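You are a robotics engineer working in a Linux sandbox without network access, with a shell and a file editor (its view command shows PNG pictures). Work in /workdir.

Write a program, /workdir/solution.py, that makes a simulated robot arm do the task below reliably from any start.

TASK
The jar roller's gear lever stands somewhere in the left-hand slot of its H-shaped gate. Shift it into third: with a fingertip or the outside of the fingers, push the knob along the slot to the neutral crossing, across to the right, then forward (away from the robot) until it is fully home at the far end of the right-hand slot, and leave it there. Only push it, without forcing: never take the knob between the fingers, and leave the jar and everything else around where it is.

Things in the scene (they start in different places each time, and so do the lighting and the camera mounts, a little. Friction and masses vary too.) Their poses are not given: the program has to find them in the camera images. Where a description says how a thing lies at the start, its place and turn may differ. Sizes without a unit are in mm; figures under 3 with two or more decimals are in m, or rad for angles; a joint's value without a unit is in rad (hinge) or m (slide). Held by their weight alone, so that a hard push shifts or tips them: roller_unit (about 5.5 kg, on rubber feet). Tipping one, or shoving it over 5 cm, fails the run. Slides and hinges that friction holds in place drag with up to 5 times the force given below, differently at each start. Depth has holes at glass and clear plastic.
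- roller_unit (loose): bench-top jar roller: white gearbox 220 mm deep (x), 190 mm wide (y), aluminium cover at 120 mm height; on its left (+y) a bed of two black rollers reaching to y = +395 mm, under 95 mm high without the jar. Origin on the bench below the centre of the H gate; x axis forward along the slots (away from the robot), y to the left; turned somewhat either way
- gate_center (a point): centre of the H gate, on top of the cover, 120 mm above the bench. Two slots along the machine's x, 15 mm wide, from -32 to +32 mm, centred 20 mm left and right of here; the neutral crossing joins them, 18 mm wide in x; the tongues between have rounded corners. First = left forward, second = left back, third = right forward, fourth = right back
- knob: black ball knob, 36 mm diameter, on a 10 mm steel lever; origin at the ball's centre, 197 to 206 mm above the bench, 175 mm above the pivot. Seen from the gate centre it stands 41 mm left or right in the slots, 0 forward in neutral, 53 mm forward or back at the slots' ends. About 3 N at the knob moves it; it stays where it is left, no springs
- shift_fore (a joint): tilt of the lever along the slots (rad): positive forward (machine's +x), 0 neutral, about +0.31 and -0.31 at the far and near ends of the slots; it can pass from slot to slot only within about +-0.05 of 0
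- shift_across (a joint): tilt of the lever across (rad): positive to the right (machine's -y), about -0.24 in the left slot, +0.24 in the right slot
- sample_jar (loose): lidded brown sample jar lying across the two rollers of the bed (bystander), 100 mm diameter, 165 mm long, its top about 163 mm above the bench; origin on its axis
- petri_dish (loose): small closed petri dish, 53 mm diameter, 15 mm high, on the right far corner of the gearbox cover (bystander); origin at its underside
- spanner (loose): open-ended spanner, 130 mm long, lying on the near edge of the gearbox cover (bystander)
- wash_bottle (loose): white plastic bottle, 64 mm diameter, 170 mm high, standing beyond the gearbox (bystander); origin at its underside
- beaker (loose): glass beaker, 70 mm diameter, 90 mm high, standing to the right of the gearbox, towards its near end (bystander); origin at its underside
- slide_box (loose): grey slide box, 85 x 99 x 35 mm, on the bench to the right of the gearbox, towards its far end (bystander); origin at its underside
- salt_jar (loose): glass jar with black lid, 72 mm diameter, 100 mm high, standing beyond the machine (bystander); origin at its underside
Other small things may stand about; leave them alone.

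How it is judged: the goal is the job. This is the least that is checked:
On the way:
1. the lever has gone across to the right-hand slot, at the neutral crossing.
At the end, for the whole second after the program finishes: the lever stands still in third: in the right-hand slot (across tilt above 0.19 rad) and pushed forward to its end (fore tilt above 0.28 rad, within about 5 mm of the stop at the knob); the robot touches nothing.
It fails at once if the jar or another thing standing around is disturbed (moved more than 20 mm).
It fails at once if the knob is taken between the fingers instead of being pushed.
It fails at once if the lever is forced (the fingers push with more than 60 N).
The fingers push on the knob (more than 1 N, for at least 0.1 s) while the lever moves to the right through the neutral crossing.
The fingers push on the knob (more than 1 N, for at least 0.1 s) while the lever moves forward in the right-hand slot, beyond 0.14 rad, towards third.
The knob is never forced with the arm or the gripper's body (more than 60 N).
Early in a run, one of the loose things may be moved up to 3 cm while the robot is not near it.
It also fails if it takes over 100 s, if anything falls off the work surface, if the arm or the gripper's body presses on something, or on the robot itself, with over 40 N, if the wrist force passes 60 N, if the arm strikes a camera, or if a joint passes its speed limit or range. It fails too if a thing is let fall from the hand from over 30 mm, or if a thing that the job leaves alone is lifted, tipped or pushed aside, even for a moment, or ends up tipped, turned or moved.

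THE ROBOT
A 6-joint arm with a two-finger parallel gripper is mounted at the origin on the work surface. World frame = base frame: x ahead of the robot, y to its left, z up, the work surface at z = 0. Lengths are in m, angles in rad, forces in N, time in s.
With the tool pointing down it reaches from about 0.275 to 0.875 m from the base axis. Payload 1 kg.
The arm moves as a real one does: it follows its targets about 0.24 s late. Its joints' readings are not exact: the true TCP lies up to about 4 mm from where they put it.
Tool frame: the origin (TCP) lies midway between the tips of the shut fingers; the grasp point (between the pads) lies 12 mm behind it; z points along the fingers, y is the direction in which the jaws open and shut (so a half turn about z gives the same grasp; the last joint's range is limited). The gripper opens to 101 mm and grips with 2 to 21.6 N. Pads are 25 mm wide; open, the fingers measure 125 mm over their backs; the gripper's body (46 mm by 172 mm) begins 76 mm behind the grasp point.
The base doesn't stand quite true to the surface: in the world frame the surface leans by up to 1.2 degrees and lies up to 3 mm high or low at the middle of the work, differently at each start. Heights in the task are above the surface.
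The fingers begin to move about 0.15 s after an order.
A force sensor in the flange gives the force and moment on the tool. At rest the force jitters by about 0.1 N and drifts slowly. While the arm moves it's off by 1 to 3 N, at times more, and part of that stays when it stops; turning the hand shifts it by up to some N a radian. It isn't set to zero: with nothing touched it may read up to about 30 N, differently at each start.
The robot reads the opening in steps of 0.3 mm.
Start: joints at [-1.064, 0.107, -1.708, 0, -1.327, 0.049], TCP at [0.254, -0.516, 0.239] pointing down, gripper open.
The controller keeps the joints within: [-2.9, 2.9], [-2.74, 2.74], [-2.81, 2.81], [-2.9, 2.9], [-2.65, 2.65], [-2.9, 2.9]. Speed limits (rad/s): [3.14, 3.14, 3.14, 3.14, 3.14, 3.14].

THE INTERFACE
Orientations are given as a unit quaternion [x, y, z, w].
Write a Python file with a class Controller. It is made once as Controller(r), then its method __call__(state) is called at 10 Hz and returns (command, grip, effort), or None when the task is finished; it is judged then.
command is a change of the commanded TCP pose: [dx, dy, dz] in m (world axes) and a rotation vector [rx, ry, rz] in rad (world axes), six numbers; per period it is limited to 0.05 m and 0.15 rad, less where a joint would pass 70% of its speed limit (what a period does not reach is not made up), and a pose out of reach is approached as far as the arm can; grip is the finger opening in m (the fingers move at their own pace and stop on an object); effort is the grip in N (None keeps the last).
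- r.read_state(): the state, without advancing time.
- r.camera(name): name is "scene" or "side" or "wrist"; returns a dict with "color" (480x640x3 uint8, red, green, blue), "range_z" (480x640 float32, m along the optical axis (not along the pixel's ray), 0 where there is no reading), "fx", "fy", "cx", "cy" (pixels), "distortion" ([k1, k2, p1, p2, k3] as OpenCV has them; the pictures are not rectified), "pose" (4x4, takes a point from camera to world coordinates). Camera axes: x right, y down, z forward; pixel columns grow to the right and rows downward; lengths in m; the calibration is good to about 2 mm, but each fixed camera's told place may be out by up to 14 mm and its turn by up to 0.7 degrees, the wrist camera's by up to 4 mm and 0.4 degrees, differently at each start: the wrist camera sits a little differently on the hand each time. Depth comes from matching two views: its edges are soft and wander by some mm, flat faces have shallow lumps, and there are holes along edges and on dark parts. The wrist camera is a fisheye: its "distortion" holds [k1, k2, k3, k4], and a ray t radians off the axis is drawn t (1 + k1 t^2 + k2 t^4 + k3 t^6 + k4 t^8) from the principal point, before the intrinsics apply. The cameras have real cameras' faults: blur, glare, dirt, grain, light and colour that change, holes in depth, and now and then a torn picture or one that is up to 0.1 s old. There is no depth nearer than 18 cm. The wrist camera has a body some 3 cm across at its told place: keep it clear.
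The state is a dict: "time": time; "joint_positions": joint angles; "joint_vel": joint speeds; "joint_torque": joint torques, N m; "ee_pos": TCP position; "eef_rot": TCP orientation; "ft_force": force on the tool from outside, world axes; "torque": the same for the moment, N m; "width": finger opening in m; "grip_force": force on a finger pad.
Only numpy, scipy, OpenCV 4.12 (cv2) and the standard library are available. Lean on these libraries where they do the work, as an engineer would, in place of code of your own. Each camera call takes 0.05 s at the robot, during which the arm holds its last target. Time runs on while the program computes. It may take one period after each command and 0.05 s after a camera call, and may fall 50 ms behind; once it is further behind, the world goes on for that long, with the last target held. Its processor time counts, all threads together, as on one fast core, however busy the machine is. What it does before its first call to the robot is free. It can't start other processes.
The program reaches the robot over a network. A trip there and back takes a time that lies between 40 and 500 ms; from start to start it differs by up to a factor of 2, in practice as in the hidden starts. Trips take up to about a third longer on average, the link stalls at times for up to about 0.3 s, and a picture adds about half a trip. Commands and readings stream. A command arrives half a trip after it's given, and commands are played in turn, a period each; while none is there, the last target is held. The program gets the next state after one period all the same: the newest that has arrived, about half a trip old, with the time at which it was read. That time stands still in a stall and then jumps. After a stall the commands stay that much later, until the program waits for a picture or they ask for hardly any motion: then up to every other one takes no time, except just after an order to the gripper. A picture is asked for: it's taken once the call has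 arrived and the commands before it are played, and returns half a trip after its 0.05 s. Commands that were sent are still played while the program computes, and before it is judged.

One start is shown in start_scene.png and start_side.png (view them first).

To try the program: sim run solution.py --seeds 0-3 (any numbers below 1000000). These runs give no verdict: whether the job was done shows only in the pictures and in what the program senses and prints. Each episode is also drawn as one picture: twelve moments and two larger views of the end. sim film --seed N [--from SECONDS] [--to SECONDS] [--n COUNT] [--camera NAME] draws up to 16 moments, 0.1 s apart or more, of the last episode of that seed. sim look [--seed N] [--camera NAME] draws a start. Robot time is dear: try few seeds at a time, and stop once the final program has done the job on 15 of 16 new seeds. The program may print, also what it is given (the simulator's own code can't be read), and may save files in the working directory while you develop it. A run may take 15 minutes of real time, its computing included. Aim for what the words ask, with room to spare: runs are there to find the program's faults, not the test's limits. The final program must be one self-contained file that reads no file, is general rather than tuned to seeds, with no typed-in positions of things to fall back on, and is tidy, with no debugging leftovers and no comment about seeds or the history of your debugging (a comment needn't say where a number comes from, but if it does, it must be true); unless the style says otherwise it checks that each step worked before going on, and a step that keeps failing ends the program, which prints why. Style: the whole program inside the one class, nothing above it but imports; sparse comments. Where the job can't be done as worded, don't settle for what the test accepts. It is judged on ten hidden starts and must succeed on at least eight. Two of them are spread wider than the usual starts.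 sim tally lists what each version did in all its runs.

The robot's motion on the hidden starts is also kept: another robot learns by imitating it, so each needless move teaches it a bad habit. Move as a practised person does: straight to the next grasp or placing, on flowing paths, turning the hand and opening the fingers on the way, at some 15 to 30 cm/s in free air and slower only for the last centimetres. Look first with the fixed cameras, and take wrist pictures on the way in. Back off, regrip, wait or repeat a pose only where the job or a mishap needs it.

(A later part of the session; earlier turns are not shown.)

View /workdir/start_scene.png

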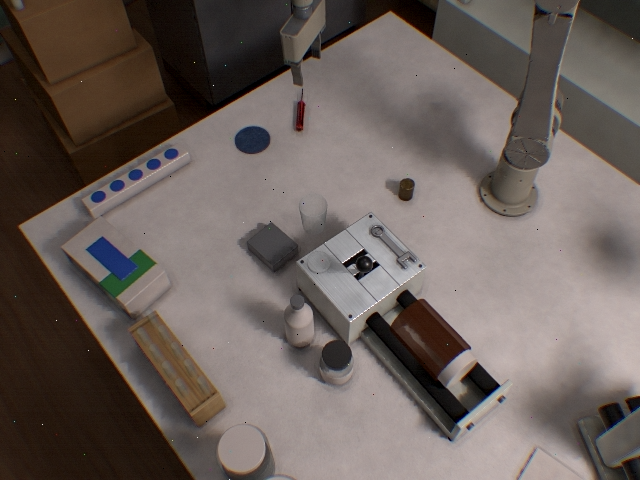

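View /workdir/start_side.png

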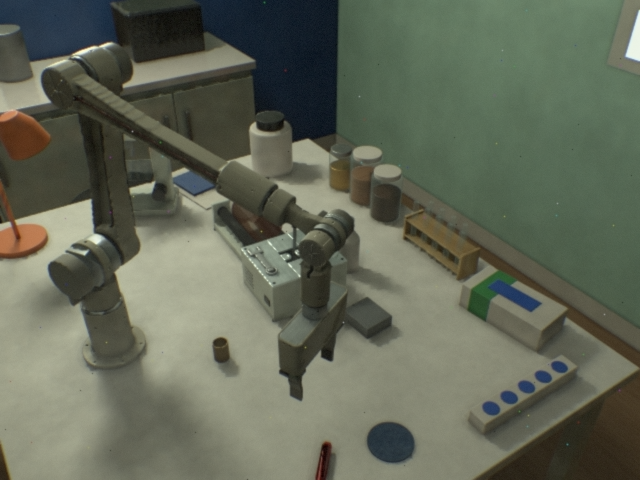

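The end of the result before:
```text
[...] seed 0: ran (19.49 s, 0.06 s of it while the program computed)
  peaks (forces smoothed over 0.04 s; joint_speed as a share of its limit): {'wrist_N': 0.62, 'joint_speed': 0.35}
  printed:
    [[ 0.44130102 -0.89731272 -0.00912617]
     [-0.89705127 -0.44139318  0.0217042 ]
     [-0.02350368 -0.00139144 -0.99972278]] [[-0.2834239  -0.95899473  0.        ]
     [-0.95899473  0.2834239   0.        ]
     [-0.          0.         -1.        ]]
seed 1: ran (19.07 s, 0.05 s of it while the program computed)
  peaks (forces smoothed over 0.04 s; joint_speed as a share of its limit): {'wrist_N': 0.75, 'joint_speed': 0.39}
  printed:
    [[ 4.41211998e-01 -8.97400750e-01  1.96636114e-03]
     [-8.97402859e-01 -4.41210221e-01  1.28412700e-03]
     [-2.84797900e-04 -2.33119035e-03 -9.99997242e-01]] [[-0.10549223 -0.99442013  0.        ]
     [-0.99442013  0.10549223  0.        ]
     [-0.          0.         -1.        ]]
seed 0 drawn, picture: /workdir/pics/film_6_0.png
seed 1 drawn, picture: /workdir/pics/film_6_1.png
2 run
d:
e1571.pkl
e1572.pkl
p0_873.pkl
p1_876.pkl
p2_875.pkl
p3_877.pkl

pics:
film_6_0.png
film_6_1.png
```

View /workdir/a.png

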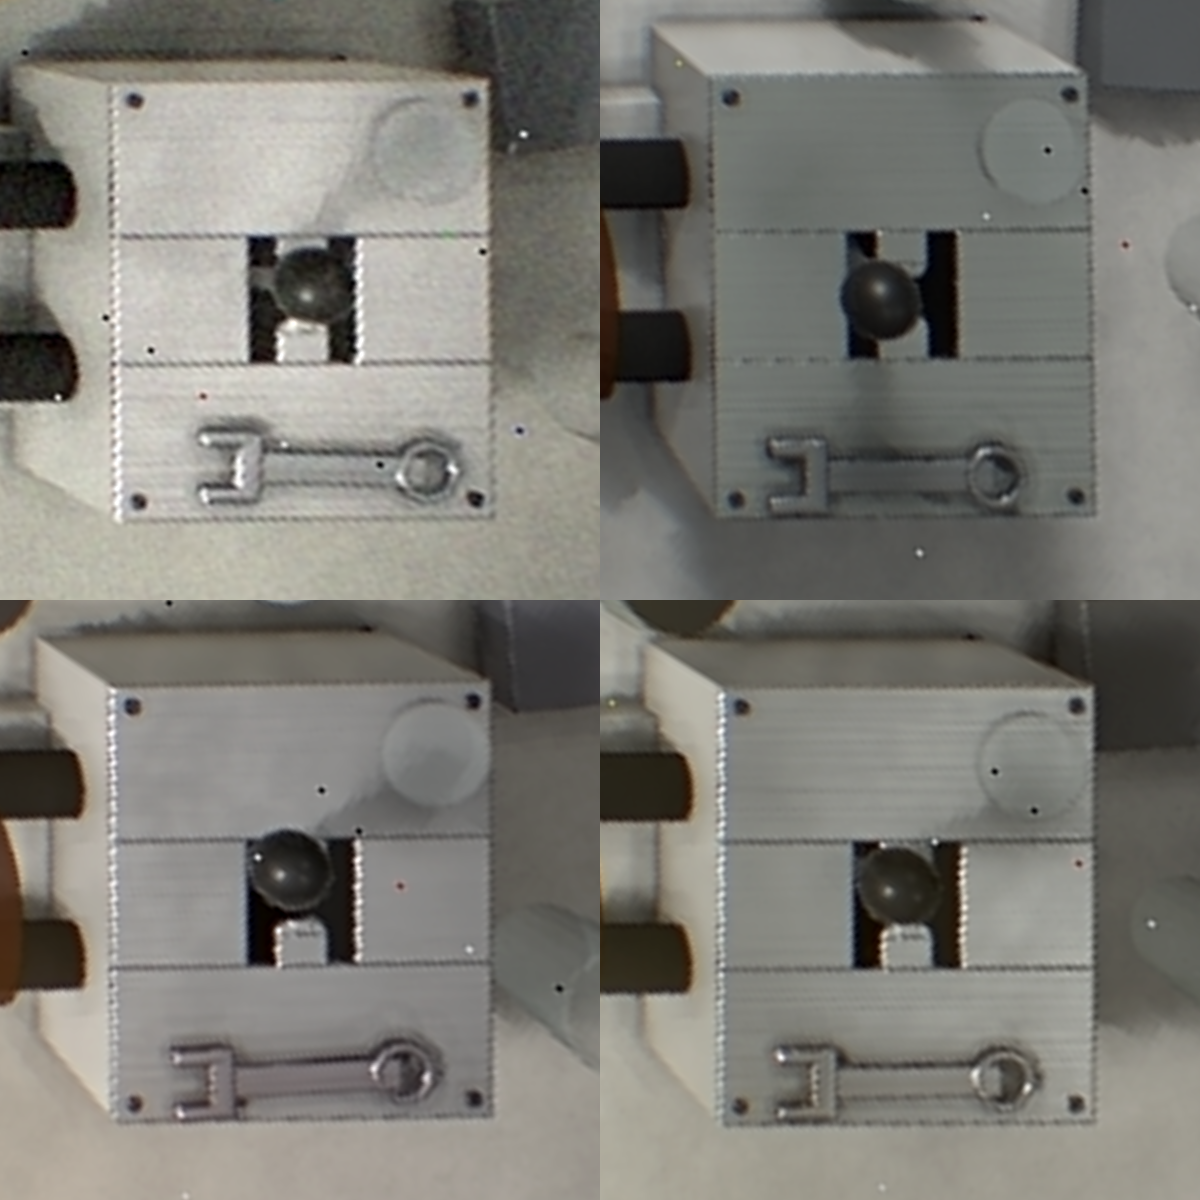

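```bash
cd /workdir; cat > v2.py <<'E'
import pickle,glob,numpy as np,cv2
from scipy.spatial.transform import Rotation as R
np.set_printoptions(precision=4,suppress=True,linewidth=200)
for j,f in enumerate(sorted(glob.glob('d/e*.pkl'))):
    log,pics=pickle.load(open(f,'rb'))
    for i,(st,p) in enumerate(log):
        if j==0 and i<75 or i%8==0: print(i,round(st['time'],2),p,(st['ee_pos']-p)*1000,st['ft_force'],st['width'])
    o=[]
    for n,c,st in pics:
        if n=='wrist':
            T=np.eye(4);T[:3,:3]=R.from_quat(st['eef_rot']).as_matrix();T[:3,3]=st['ee_pos']
            print((np.linalg.inv(T)@c['pose'])[:3])
            z=c['range_z'];h=cv2.applyColorMap(np.clip((z-.15)/.3*255,0,255).astype('u1'),cv2.COLORMAP_TURBO);h[z==0]=0
            o.append(np.hstack([c['color'][...,::-1],h]))
    cv2.imwrite('w%d.png'%j,np.vstack(o[1:]))
    o=[c['color'][...,::-1] for n,c,st in pics if n!='wrist']
    cv2.imwrite('s%d.png'%j,np.vstack([np.hstack(o[i:i+2]) for i in (0,4,6)]))
E
python v2.py
```

View /workdir/w0.png

View /workdir/s0.png

View /workdir/pics/film_6_1.png

```text
0 0.0 [ 0.2546 -0.5155  0.2383] [0. 0. 0.] [  2.1398 -13.7159  -6.212 ] 0.100608
1 0.38 [ 0.2546 -0.5155  0.2383] [ 0.105  -0.0139  0.085 ] [  2.1597 -13.5159  -6.4514] 0.100608
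2 0.5 [ 0.2546 -0.5155  0.2383] [ 0.0359 -0.0241  0.0976] [  2.2831 -13.5024  -6.0632] 0.100608
3 0.56 [ 0.2546 -0.5155  0.2383] [0.0821 0.0081 0.0933] [  2.2274 -13.3611  -6.0322] 0.100608
4 0.68 [ 0.2546 -0.5155  0.2383] [ 0.0777 -0.0082  0.048 ] [  2.0704 -13.5344  -6.3312] 0.100608
5 0.77 [ 0.2546 -0.5155  0.2383] [ 0.0914 -0.0093  0.0799] [  2.2728 -13.4362  -6.2716] 0.095892
6 0.86 [ 0.2546 -0.5155  0.2383] [ 0.0938 -0.0281  0.0914] [  1.9988 -13.5393  -6.3549] 0.08410200000000001
7 1.0 [ 0.2546 -0.5155  0.2383] [ 0.1103 -0.0323  0.1098] [  2.0784 -13.4679  -6.0097] 0.06392800000000001
8 1.08 [ 0.2546 -0.5155  0.2383] [0.076 0.007 0.031] [  2.1498 -13.4183  -6.2073] 0.052138000000000004
9 1.17 [ 0.2546 -0.5155  0.2383] [ 0.0791 -0.0057  0.0645] [  1.9802 -13.2981  -6.1945] 0.040348
10 1.3 [ 0.2546 -0.5155  0.2383] [ 0.0993 -0.0104  0.0947] [  2.1185 -13.5738  -6.0284] 0.021222
11 1.4 [ 0.2546 -0.5155  0.2383] [ 0.098  -0.0203  0.0836] [  2.1248 -13.5007  -5.9546] 0.006812
12 1.47 [ 0.2546 -0.5155  0.2383] [ 0.0947 -0.0016  0.0808] [  2.2439 -13.3255  -6.0617] 0.001572
13 1.59 [ 0.2547 -0.5152  0.2383] [-0.01   -0.2376  0.0778] [  2.0801 -13.3782  -5.8897] 0.000524
14 2.48 [ 0.2554 -0.5139  0.2384] [-0.6617 -1.6145 -0.041 ] [  2.0468 -13.2791  -6.213 ] 0.000524
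15 2.54 [ 0.2571 -0.5104  0.2387] [-2.3937 -5.1186 -0.3324] [  2.0827 -13.308   -6.1305] 0.000524
16 2.62 [ 0.2602 -0.504   0.2393] [ -5.5053 -11.4388  -0.8991] [  2.0108 -13.351   -6.1685] 0.000524
17 2.77 [ 0.2649 -0.4944  0.2401] [-10.2947 -21.1012  -1.7205] [  1.9875 -13.4692  -6.0312] 0.000524
18 2.88 [ 0.2715 -0.4811  0.2413] [-16.8156 -34.365   -2.5035] [  1.671  -13.3337  -6.1049] 0.000524
19 2.98 [ 0.2799 -0.464   0.2428] [-24.283  -50.3911  -2.9903] [  1.5374 -13.7701  -6.2793] 0.000524
20 3.08 [ 0.2901 -0.4431  0.2446] [-32.907  -67.4811  -4.8042] [  1.7247 -14.118   -6.7853] 0.000524
21 3.18 [ 0.3022 -0.4186  0.2467] [-42.2925 -85.9174  -6.9068] [  1.791  -14.3177  -6.4641] 0.000524
22 3.27 [ 0.3158 -0.3908  0.2491] [ -51.9018 -105.5446   -8.6582] [  2.5222 -13.8729  -6.9522] 0.000524
23 3.38 [ 0.3309 -0.3601  0.2518] [ -60.3173 -122.9785   -9.9732] [  1.5393 -15.7051  -6.7634] 0.000524
24 3.46 [ 0.3472 -0.327   0.2547] [ -70.7066 -144.5754  -11.6934] [  1.4751 -14.5     -5.5334] 0.000524
25 3.58 [ 0.3644 -0.2919  0.2578] [ -77.2683 -158.5576  -12.5178] [  1.0778 -14.5081  -7.4684] 0.000524
26 3.68 [ 0.3823 -0.2555  0.2609] [ -84.8067 -174.6578  -13.4013] [  0.7969 -14.9915  -8.0447] 0.000524
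27 3.78 [ 0.4005 -0.2185  0.2641] [ -91.7032 -188.599   -14.837 ] [  2.4052 -13.2433  -5.8724] 0.000524
28 3.87 [ 0.4186 -0.1815  0.2674] [ -98.744  -203.7496  -15.7871] [  0.2219 -14.7202  -7.7721] 0.000524
29 3.98 [ 0.4365 -0.1452  0.2705] [ -98.6475 -204.9206  -15.5185] [ -0.0909 -13.7936  -7.1281] 0.000524
30 4.07 [ 0.4537 -0.1101  0.2736] [-102.1293 -212.6768  -16.0798] [  1.1334 -13.1149  -5.821 ] 0.000524
31 4.17 [ 0.47   -0.077   0.2765] [-101.1692 -211.4605  -15.7761] [  0.2697 -14.5826  -6.1716] 0.000524
32 4.28 [ 0.4851 -0.0463  0.2791] [ -96.9907 -203.4655  -15.0481] [  2.2717 -14.5803  -6.2492] 0.000524
33 4.38 [ 0.4988 -0.0185  0.2816] [ -92.7347 -195.006   -14.2857] [  1.4615 -15.3163  -3.6286] 0.000524
34 4.47 [0.5108 0.006  0.2837] [ -87.8955 -182.9454  -14.3496] [  0.2478 -14.641   -5.842 ] 0.000524
35 4.58 [0.521  0.0269 0.2855] [ -80.9385 -168.4356  -12.7974] [  1.4102 -15.351   -4.3488] 0.000524
36 4.67 [0.5294 0.044  0.287 ] [ -74.1755 -154.2143  -11.3702] [  1.0314 -16.2548  -7.4168] 0.000524
37 4.78 [0.536  0.0573 0.2882] [ -63.9812 -132.4427   -9.735 ] [ -0.0539 -15.8914  -5.9925] 0.000524
38 4.87 [0.5407 0.067  0.289 ] [ -55.551  -114.5815   -8.1958] [ -0.2923 -14.2517  -6.1945] 0.000524
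39 4.98 [0.5438 0.0733 0.2896] [-43.6645 -89.3502  -6.1936] [ -2.1062 -16.4465  -4.4761] 0.000524
40 5.08 [0.5456 0.0768 0.2899] [-35.1572 -71.0497  -4.8492] [ -2.0507 -14.5494  -6.3209] 0.000524
41 5.17 [0.5462 0.0782 0.29  ] [-26.3057 -52.0553  -3.4519] [ -1.4518 -16.0614  -5.96  ] 0.000524
42 5.27 [0.5463 0.0784 0.29  ] [-19.1776 -36.7935  -2.3664] [ -0.7747 -14.8251  -7.428 ] 0.000524
43 5.38 [0.5463 0.0784 0.29  ] [-12.1083 -21.6035  -1.2716] [ -1.8558 -15.7158  -7.3445] 0.000524
44 5.45 [0.5463 0.0784 0.29  ] [ -9.0101 -15.1625  -0.7983] [ -1.2309 -15.1364  -6.5472] 0.000524
45 5.57 [0.5463 0.0784 0.29  ] [-4.7866 -7.551  -0.2815] [ -0.117  -14.6545  -5.545 ] 0.000524
46 5.67 [0.5463 0.0784 0.29  ] [-2.666  -3.9335 -0.1213] [ -1.6488 -15.5079  -6.3333] 0.000524
47 5.77 [0.5463 0.0784 0.29  ] [-1.5594 -2.1167  0.0011] [ -1.8181 -15.1937  -6.1563] 0.000524
48 5.87 [0.5463 0.0784 0.29  ] [-1.0044 -1.3223  0.1349] [ -1.5537 -15.4371  -6.1503] 0.000524
49 5.98 [0.5463 0.0784 0.29  ] [-0.6739 -0.886   0.1767] [ -2.4338 -15.4884  -6.1761] 0.000524
50 6.08 [0.5463 0.0784 0.29  ] [-0.6023 -0.7211  0.1983] [ -1.9677 -15.4446  -5.9348] 0.000524
51 6.17 [0.5467 0.0788 0.29  ] [-0.9129 -0.9451  0.2206] [ -2.1921 -15.3093  -6.2146] 0.000524
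52 7.39 [0.5489 0.081  0.29  ] [-3.0755 -2.9853  0.2197] [ -2.1404 -15.2995  -6.2074] 0.000524
53 7.48 [0.5537 0.0858 0.29  ] [-7.835  -7.7555  0.2127] [ -2.1406 -15.1583  -6.1722] 0.000524
54 7.58 [0.5606 0.0928 0.29  ] [-14.7856 -14.7718   0.2475] [ -2.1622 -15.3698  -6.1553] 0.000524
55 7.69 [0.5689 0.1011 0.29  ] [-22.882  -22.9812   0.2583] [ -2.1304 -15.4986  -6.2854] 0.000524
56 7.8 [0.5771 0.1094 0.29  ] [-30.1844 -30.4564   0.3224] [ -2.2253 -15.5344  -5.3286] 0.000524
57 7.89 [0.584  0.1164 0.29  ] [-35.1593 -35.5217   0.3286] [ -1.8457 -15.4236  -6.4559] 0.000524
58 7.99 [0.5888 0.1212 0.29  ] [-36.0694 -36.543    0.2801] [ -2.192  -15.2049  -5.0106] 0.000524
59 8.1 [0.591  0.1235 0.29  ] [-31.9959 -32.5139   0.19  ] [ -2.6247 -15.1616  -5.5825] 0.000524
60 8.18 [0.5914 0.1239 0.29  ] [-27.9472 -28.285   -0.1009] [ -1.9018 -15.4336  -5.9611] 0.000524
61 8.28 [0.5914 0.1239 0.29  ] [-20.7146 -21.1056  -0.0978] [ -2.5418 -14.8498  -5.4625] 0.000524
62 8.4 [0.5914 0.1239 0.29  ] [-12.9738 -13.2059  -0.1886] [ -1.0597 -15.145   -5.7249] 0.000524
63 8.5 [0.5914 0.1239 0.29  ] [-7.6001 -7.603  -0.4025] [ -1.419  -15.1086  -6.3891] 0.000524
64 8.6 [0.5914 0.1239 0.29  ] [-3.9748 -3.865  -0.323 ] [ -2.0774 -14.2421  -6.6128] 0.000524
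65 8.69 [0.5914 0.1239 0.29  ] [-2.1974 -2.1159 -0.102 ] [ -1.9282 -15.3472  -6.5395] 0.000524
66 8.78 [0.5914 0.1239 0.29  ] [-1.3234 -1.2577  0.1572] [ -1.6675 -14.9767  -6.3954] 0.000524
67 8.89 [0.5914 0.1239 0.29  ] [-0.8186 -0.8525  0.3058] [ -1.9676 -15.4413  -6.1301] 0.000524
68 9.0 [0.5914 0.1239 0.29  ] [-0.6685 -0.6312  0.3399] [ -1.9781 -15.2606  -6.1382] 0.000524
69 9.09 [0.5914 0.1239 0.2897] [-0.5795 -0.5522  0.5994] [ -1.9632 -15.2808  -6.2641] 0.000524
70 9.59 [0.5914 0.124  0.2882] [-0.4916 -0.4576  2.0403] [ -1.8879 -15.2367  -6.0627] 0.000524
71 9.69 [0.5914 0.1242 0.2845] [-0.5048 -0.6158  5.6977] [ -1.7823 -15.1468  -6.0976] 0.000524
72 9.78 [0.5914 0.1245 0.2784] [-0.5334 -0.9629 11.7912] [ -1.9648 -15.149   -5.9978] 0.000524
73 9.85 [0.5915 0.1249 0.2701] [-0.5821 -1.4151 20.1478] [ -2.0558 -15.1877  -5.9876] 0.000524
74 9.97 [0.5916 0.1254 0.2598] [-0.6013 -1.9007 30.3356] [ -2.0977 -15.3123  -6.2737] 0.000524
80 10.57 [0.5919 0.1286 0.2005] [-0.5989 -3.2151 56.2754] [ -1.4117 -14.8594  -6.4386] 0.000524
88 11.4 [0.5919 0.1288 0.195 ] [-0.2932 -0.3844  1.6986] [ -1.1353 -15.0452  -5.9212] 0.000524
96 13.29 [0.5646 0.1317 0.195 ] [26.7519 -3.2884  0.0639] [ -1.1847 -14.9856  -5.5781] 0.000524
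104 14.08 [0.5372 0.1346 0.195 ] [ 8.8736 -1.1487  0.8877] [ -0.6316 -15.0316  -5.9791] 0.000524
112 14.87 [0.5363 0.1257 0.195 ] [0.5856 8.5708 0.197 ] [ -1.3091 -14.8271  -6.322 ] 0.000524
120 15.68 [0.5314 0.08   0.195 ] [ 2.3675 25.4492  0.3696] [ -2.1184 -14.0114  -6.519 ] 0.000524
128 16.49 [0.5314 0.08   0.195 ] [-0.4344 -0.0733  0.219 ] [ -1.7427 -14.5305  -5.9185] 0.000524
[[ 0.0008 -0.9524 -0.3048  0.0816]
 [ 1.      0.0009 -0.0001  0.0009]
 [ 0.0003 -0.3048  0.9524 -0.1473]]
[[ 0.0008 -0.9524 -0.3049  0.0817]
 [ 1.      0.0009 -0.      0.0009]
 [ 0.0003 -0.3049  0.9524 -0.1472]]
[[ 0.0008 -0.9524 -0.3049  0.0816]
 [ 1.      0.0009 -0.0001  0.0009]
 [ 0.0004 -0.3049  0.9524 -0.1473]]
[[ 0.0008 -0.9524 -0.3049  0.0816]
 [ 1.      0.0009 -0.0001  0.0008]
 [ 0.0004 -0.3049  0.9524 -0.1473]]
[[ 0.0009 -0.9524 -0.3049  0.0816]
 [ 1.      0.001  -0.0001  0.0008]
 [ 0.0004 -0.3049  0.9524 -0.1473]]
0 0.0 [ 0.2516 -0.5097  0.2255] [0. 0. 0.] [  7.4866  14.3821 -24.0896] 0.100608
8 1.05 [ 0.2516 -0.5097  0.2255] [-0.0144  0.1676 -0.3004] [  7.6292  14.5602 -24.3596] 0.054496
16 2.73 [ 0.2579 -0.5018  0.2267] [-6.2203 -7.7764 -1.419 ] [  7.4551  14.7405 -25.0765] 0.000524
24 3.51 [ 0.3551 -0.3789  0.2459] [ -84.0408 -115.9909   -3.8124] [  8.0891  14.4303 -25.7104] 0.000524
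32 4.34 [ 0.5092 -0.184   0.2765] [-113.7578 -155.8523   -8.9214] [  9.7185  11.995  -25.7556] 0.000524
40 5.14 [ 0.5767 -0.0986  0.2898] [-40.3404 -59.777    4.8298] [ 11.0199   9.8242 -27.8101] 0.000524
48 5.94 [ 0.5776 -0.0975  0.29  ] [ 1.8306 -6.8372 12.8686] [ 14.3184   9.8817 -25.0549] 0.000524
56 7.97 [ 0.6135 -0.0725  0.29  ] [-32.8545 -30.7595  13.1168] [ 13.626    9.8259 -25.1435] 0.000524
64 8.78 [ 0.6301 -0.0609  0.29  ] [-2.4928 -9.5181 12.4029] [ 15.2018  10.2336 -24.9177] 0.000524
72 9.97 [ 0.6303 -0.0603  0.2784] [ 2.3322 -6.6572 24.6223] [ 13.5866   9.5759 -25.0187] 0.000524
80 10.8 [ 0.6315 -0.0563  0.2005] [ 1.8436 -9.0039 71.7879] [ 13.3076   8.9273 -24.0225] 0.000524
88 11.6 [ 0.6315 -0.0561  0.195 ] [ 2.5698 -6.1634 15.0196] [ 14.0308  10.3372 -24.4218] 0.000524
96 13.57 [ 0.6052 -0.0483  0.195 ] [ 28.8648 -13.8626  13.0308] [ 14.6056  10.1536 -24.6432] 0.000524
104 14.38 [ 0.5788 -0.0405  0.195 ] [11.7128 -8.6323 13.8519] [ 14.59     9.3302 -24.679 ] 0.000524
112 15.19 [ 0.5763 -0.0491  0.195 ] [ 5.112   2.444  12.9886] [ 14.7654  10.2588 -24.892 ] 0.000524
120 15.99 [ 0.5632 -0.0932  0.195 ] [10.4063 20.2601 13.1484] [ 13.7641  10.6581 -24.4083] 0.000524
128 16.78 [ 0.5632 -0.0932  0.195 ] [ 2.5881 -5.7689 13.0308] [ 14.3877  10.8505 -25.0942] 0.000524
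[[ 0.0009 -0.9524 -0.3047  0.0817]
 [ 1.      0.0009 -0.      0.0008]
 [ 0.0003 -0.3047  0.9524 -0.1473]]
[[ 0.0008 -0.9524 -0.3049  0.0816]
 [ 1.      0.0009 -0.0001  0.0008]
 [ 0.0003 -0.3049  0.9524 -0.1472]]
[[ 0.0008 -0.9524 -0.3048  0.0817]
 [ 1.      0.0009 -0.0001  0.0009]
 [ 0.0004 -0.3048  0.9524 -0.1473]]
[[ 0.0009 -0.9524 -0.3049  0.0816]
 [ 1.      0.001  -0.0002  0.0008]
 [ 0.0005 -0.3049  0.9524 -0.1473]]
[[ 0.0009 -0.9524 -0.3049  0.0816]
 [ 1.      0.001  -0.      0.0008]
 [ 0.0003 -0.3049  0.9524 -0.1472]]
```

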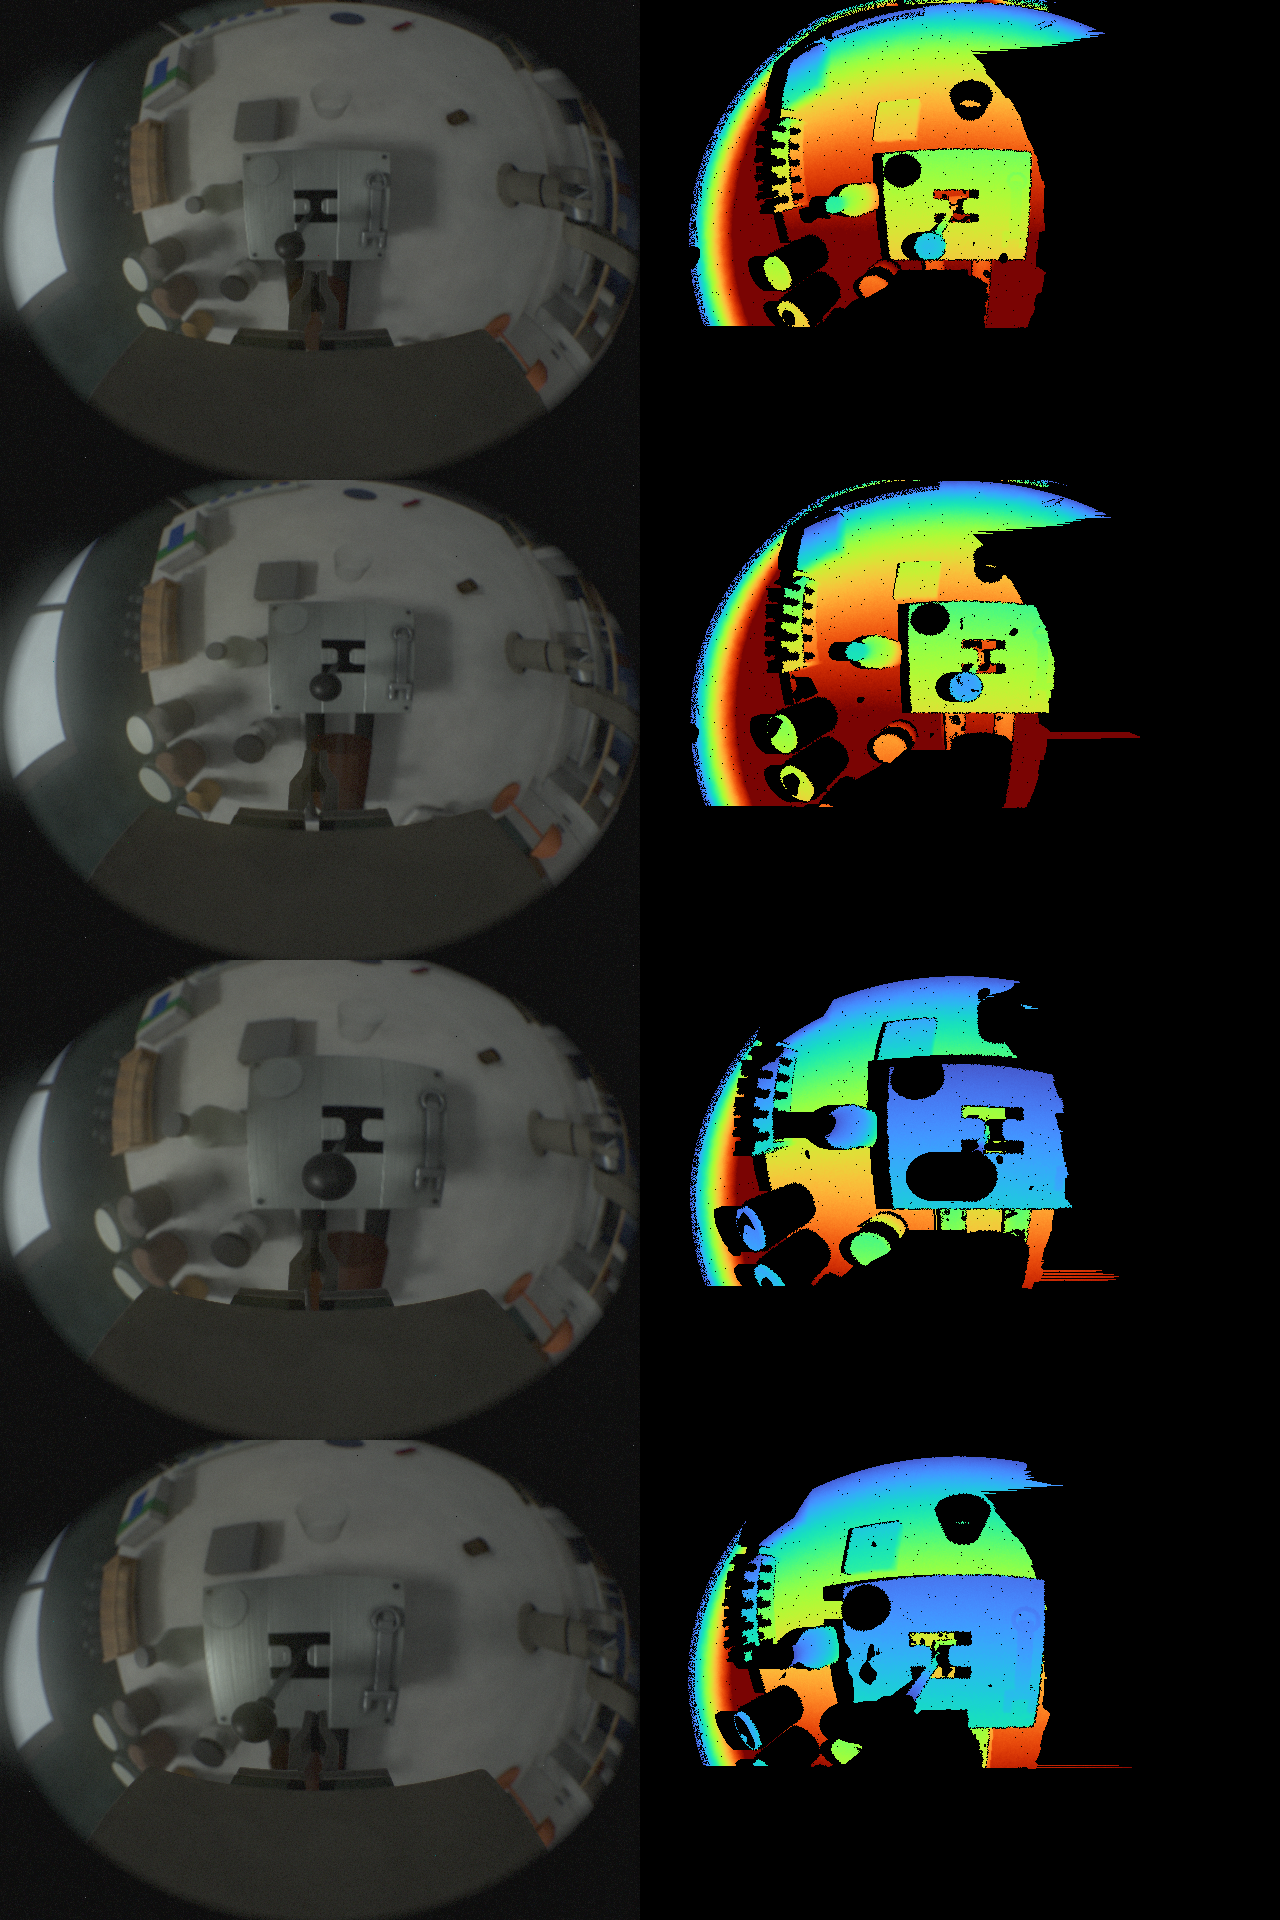

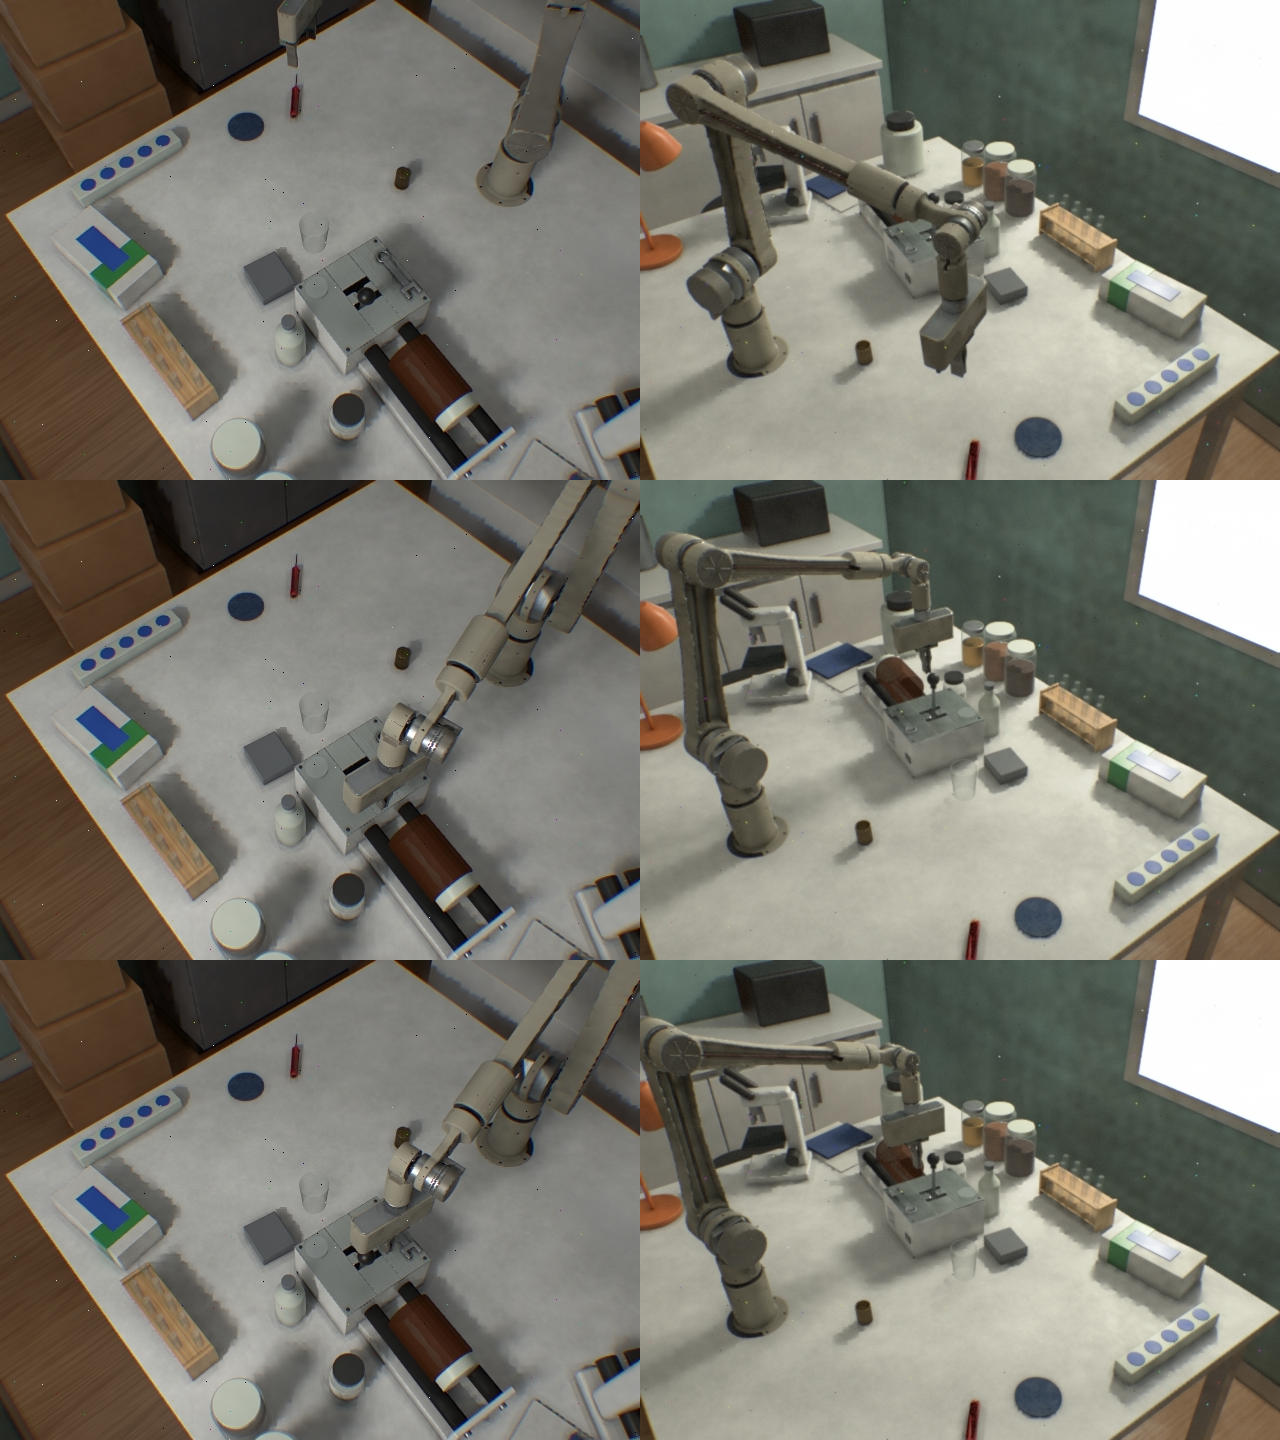

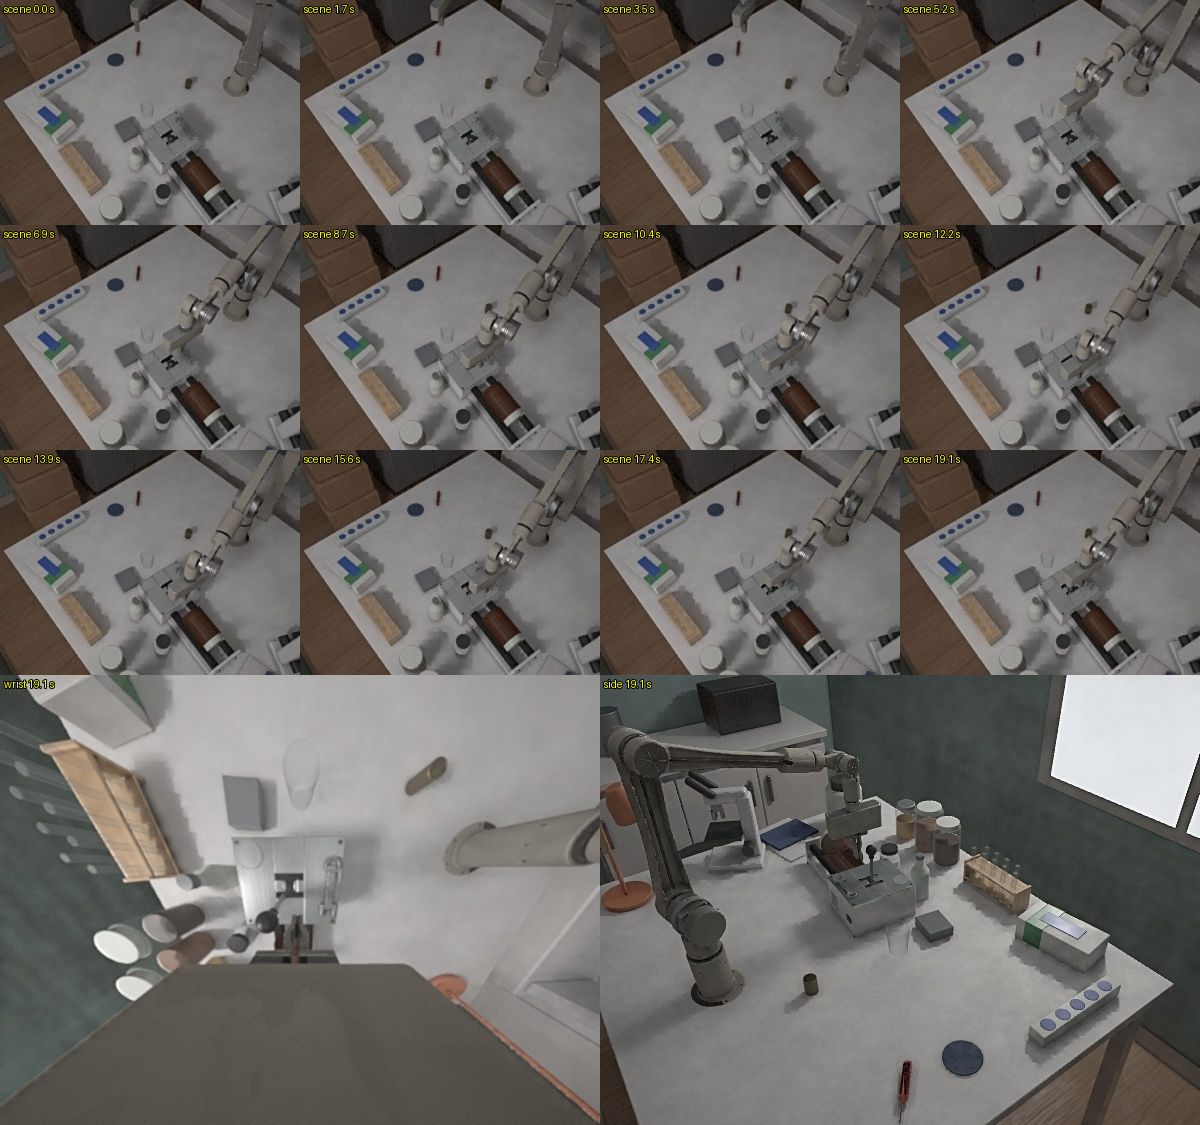

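```bash
cd /workdir; cat > v3.py <<'E'
import pickle,glob,numpy as np,cv2
from scipy.spatial.transform import Rotation as R
def proj(c,W):
    C=(W-c['pose'][:3,3])@c['pose'][:3,:3]
    K=np.array([[c['fx'],0,c['cx']],[0,c['fy'],c['cy']],[0,0,1]])
    return cv2.fisheye.projectPoints(C.reshape(-1,1,3),np.zeros(3),np.zeros(3),K,c['distortion'])[0].reshape(W.shape[:-1]+(2,)).astype('f4')
rows=[];r2=[]
for j,f in enumerate(sorted(glob.glob('d/e*.pkl'))):
    log,pics=pickle.load(open(f,'rb'));o=[];o2=[]
    for n,c,st in pics:
        if n=='wrist':
            Y,Z=np.meshgrid(np.linspace(-.04,.04,321),np.linspace(.02,-.09,441))
            W=np.stack([Y*0+.010,Y,Z],-1)@R.from_quat(st['eef_rot']).as_matrix().T+st['ee_pos']
            im=cv2.remap(c['color'][...,::-1],proj(c,W),None,cv2.INTER_CUBIC)
            im=np.clip(im*(230/np.percentile(im,98)),0,255).astype('u1')
            for a in range(0,441,40): im[a,:8]=(0,255,0)
            im[80,150:171]=(0,0,255);im[70:90,160]=(0,0,255)
            o.append(im)
        if n=='side':
            C=(st['ee_pos']-c['pose'][:3,3])@c['pose'][:3,:3];u=int(C[0]/C[2]*c['fx']+c['cx']);v=int(C[1]/C[2]*c['fy']+c['cy'])
            o2.append(cv2.resize(c['color'][v-60:v+20,u-33:u+33,::-1],None,fx=6,fy=6,interpolation=cv2.INTER_CUBIC))
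    rows.append(np.hstack(o));r2.append(np.hstack(o2))
cv2.imwrite('a.png',np.vstack(rows));cv2.imwrite('b.png',np.vstack(r2))
E
python v3.py
```

View /workdir/a.png

View /workdir/b.png

View /workdir/w1.png

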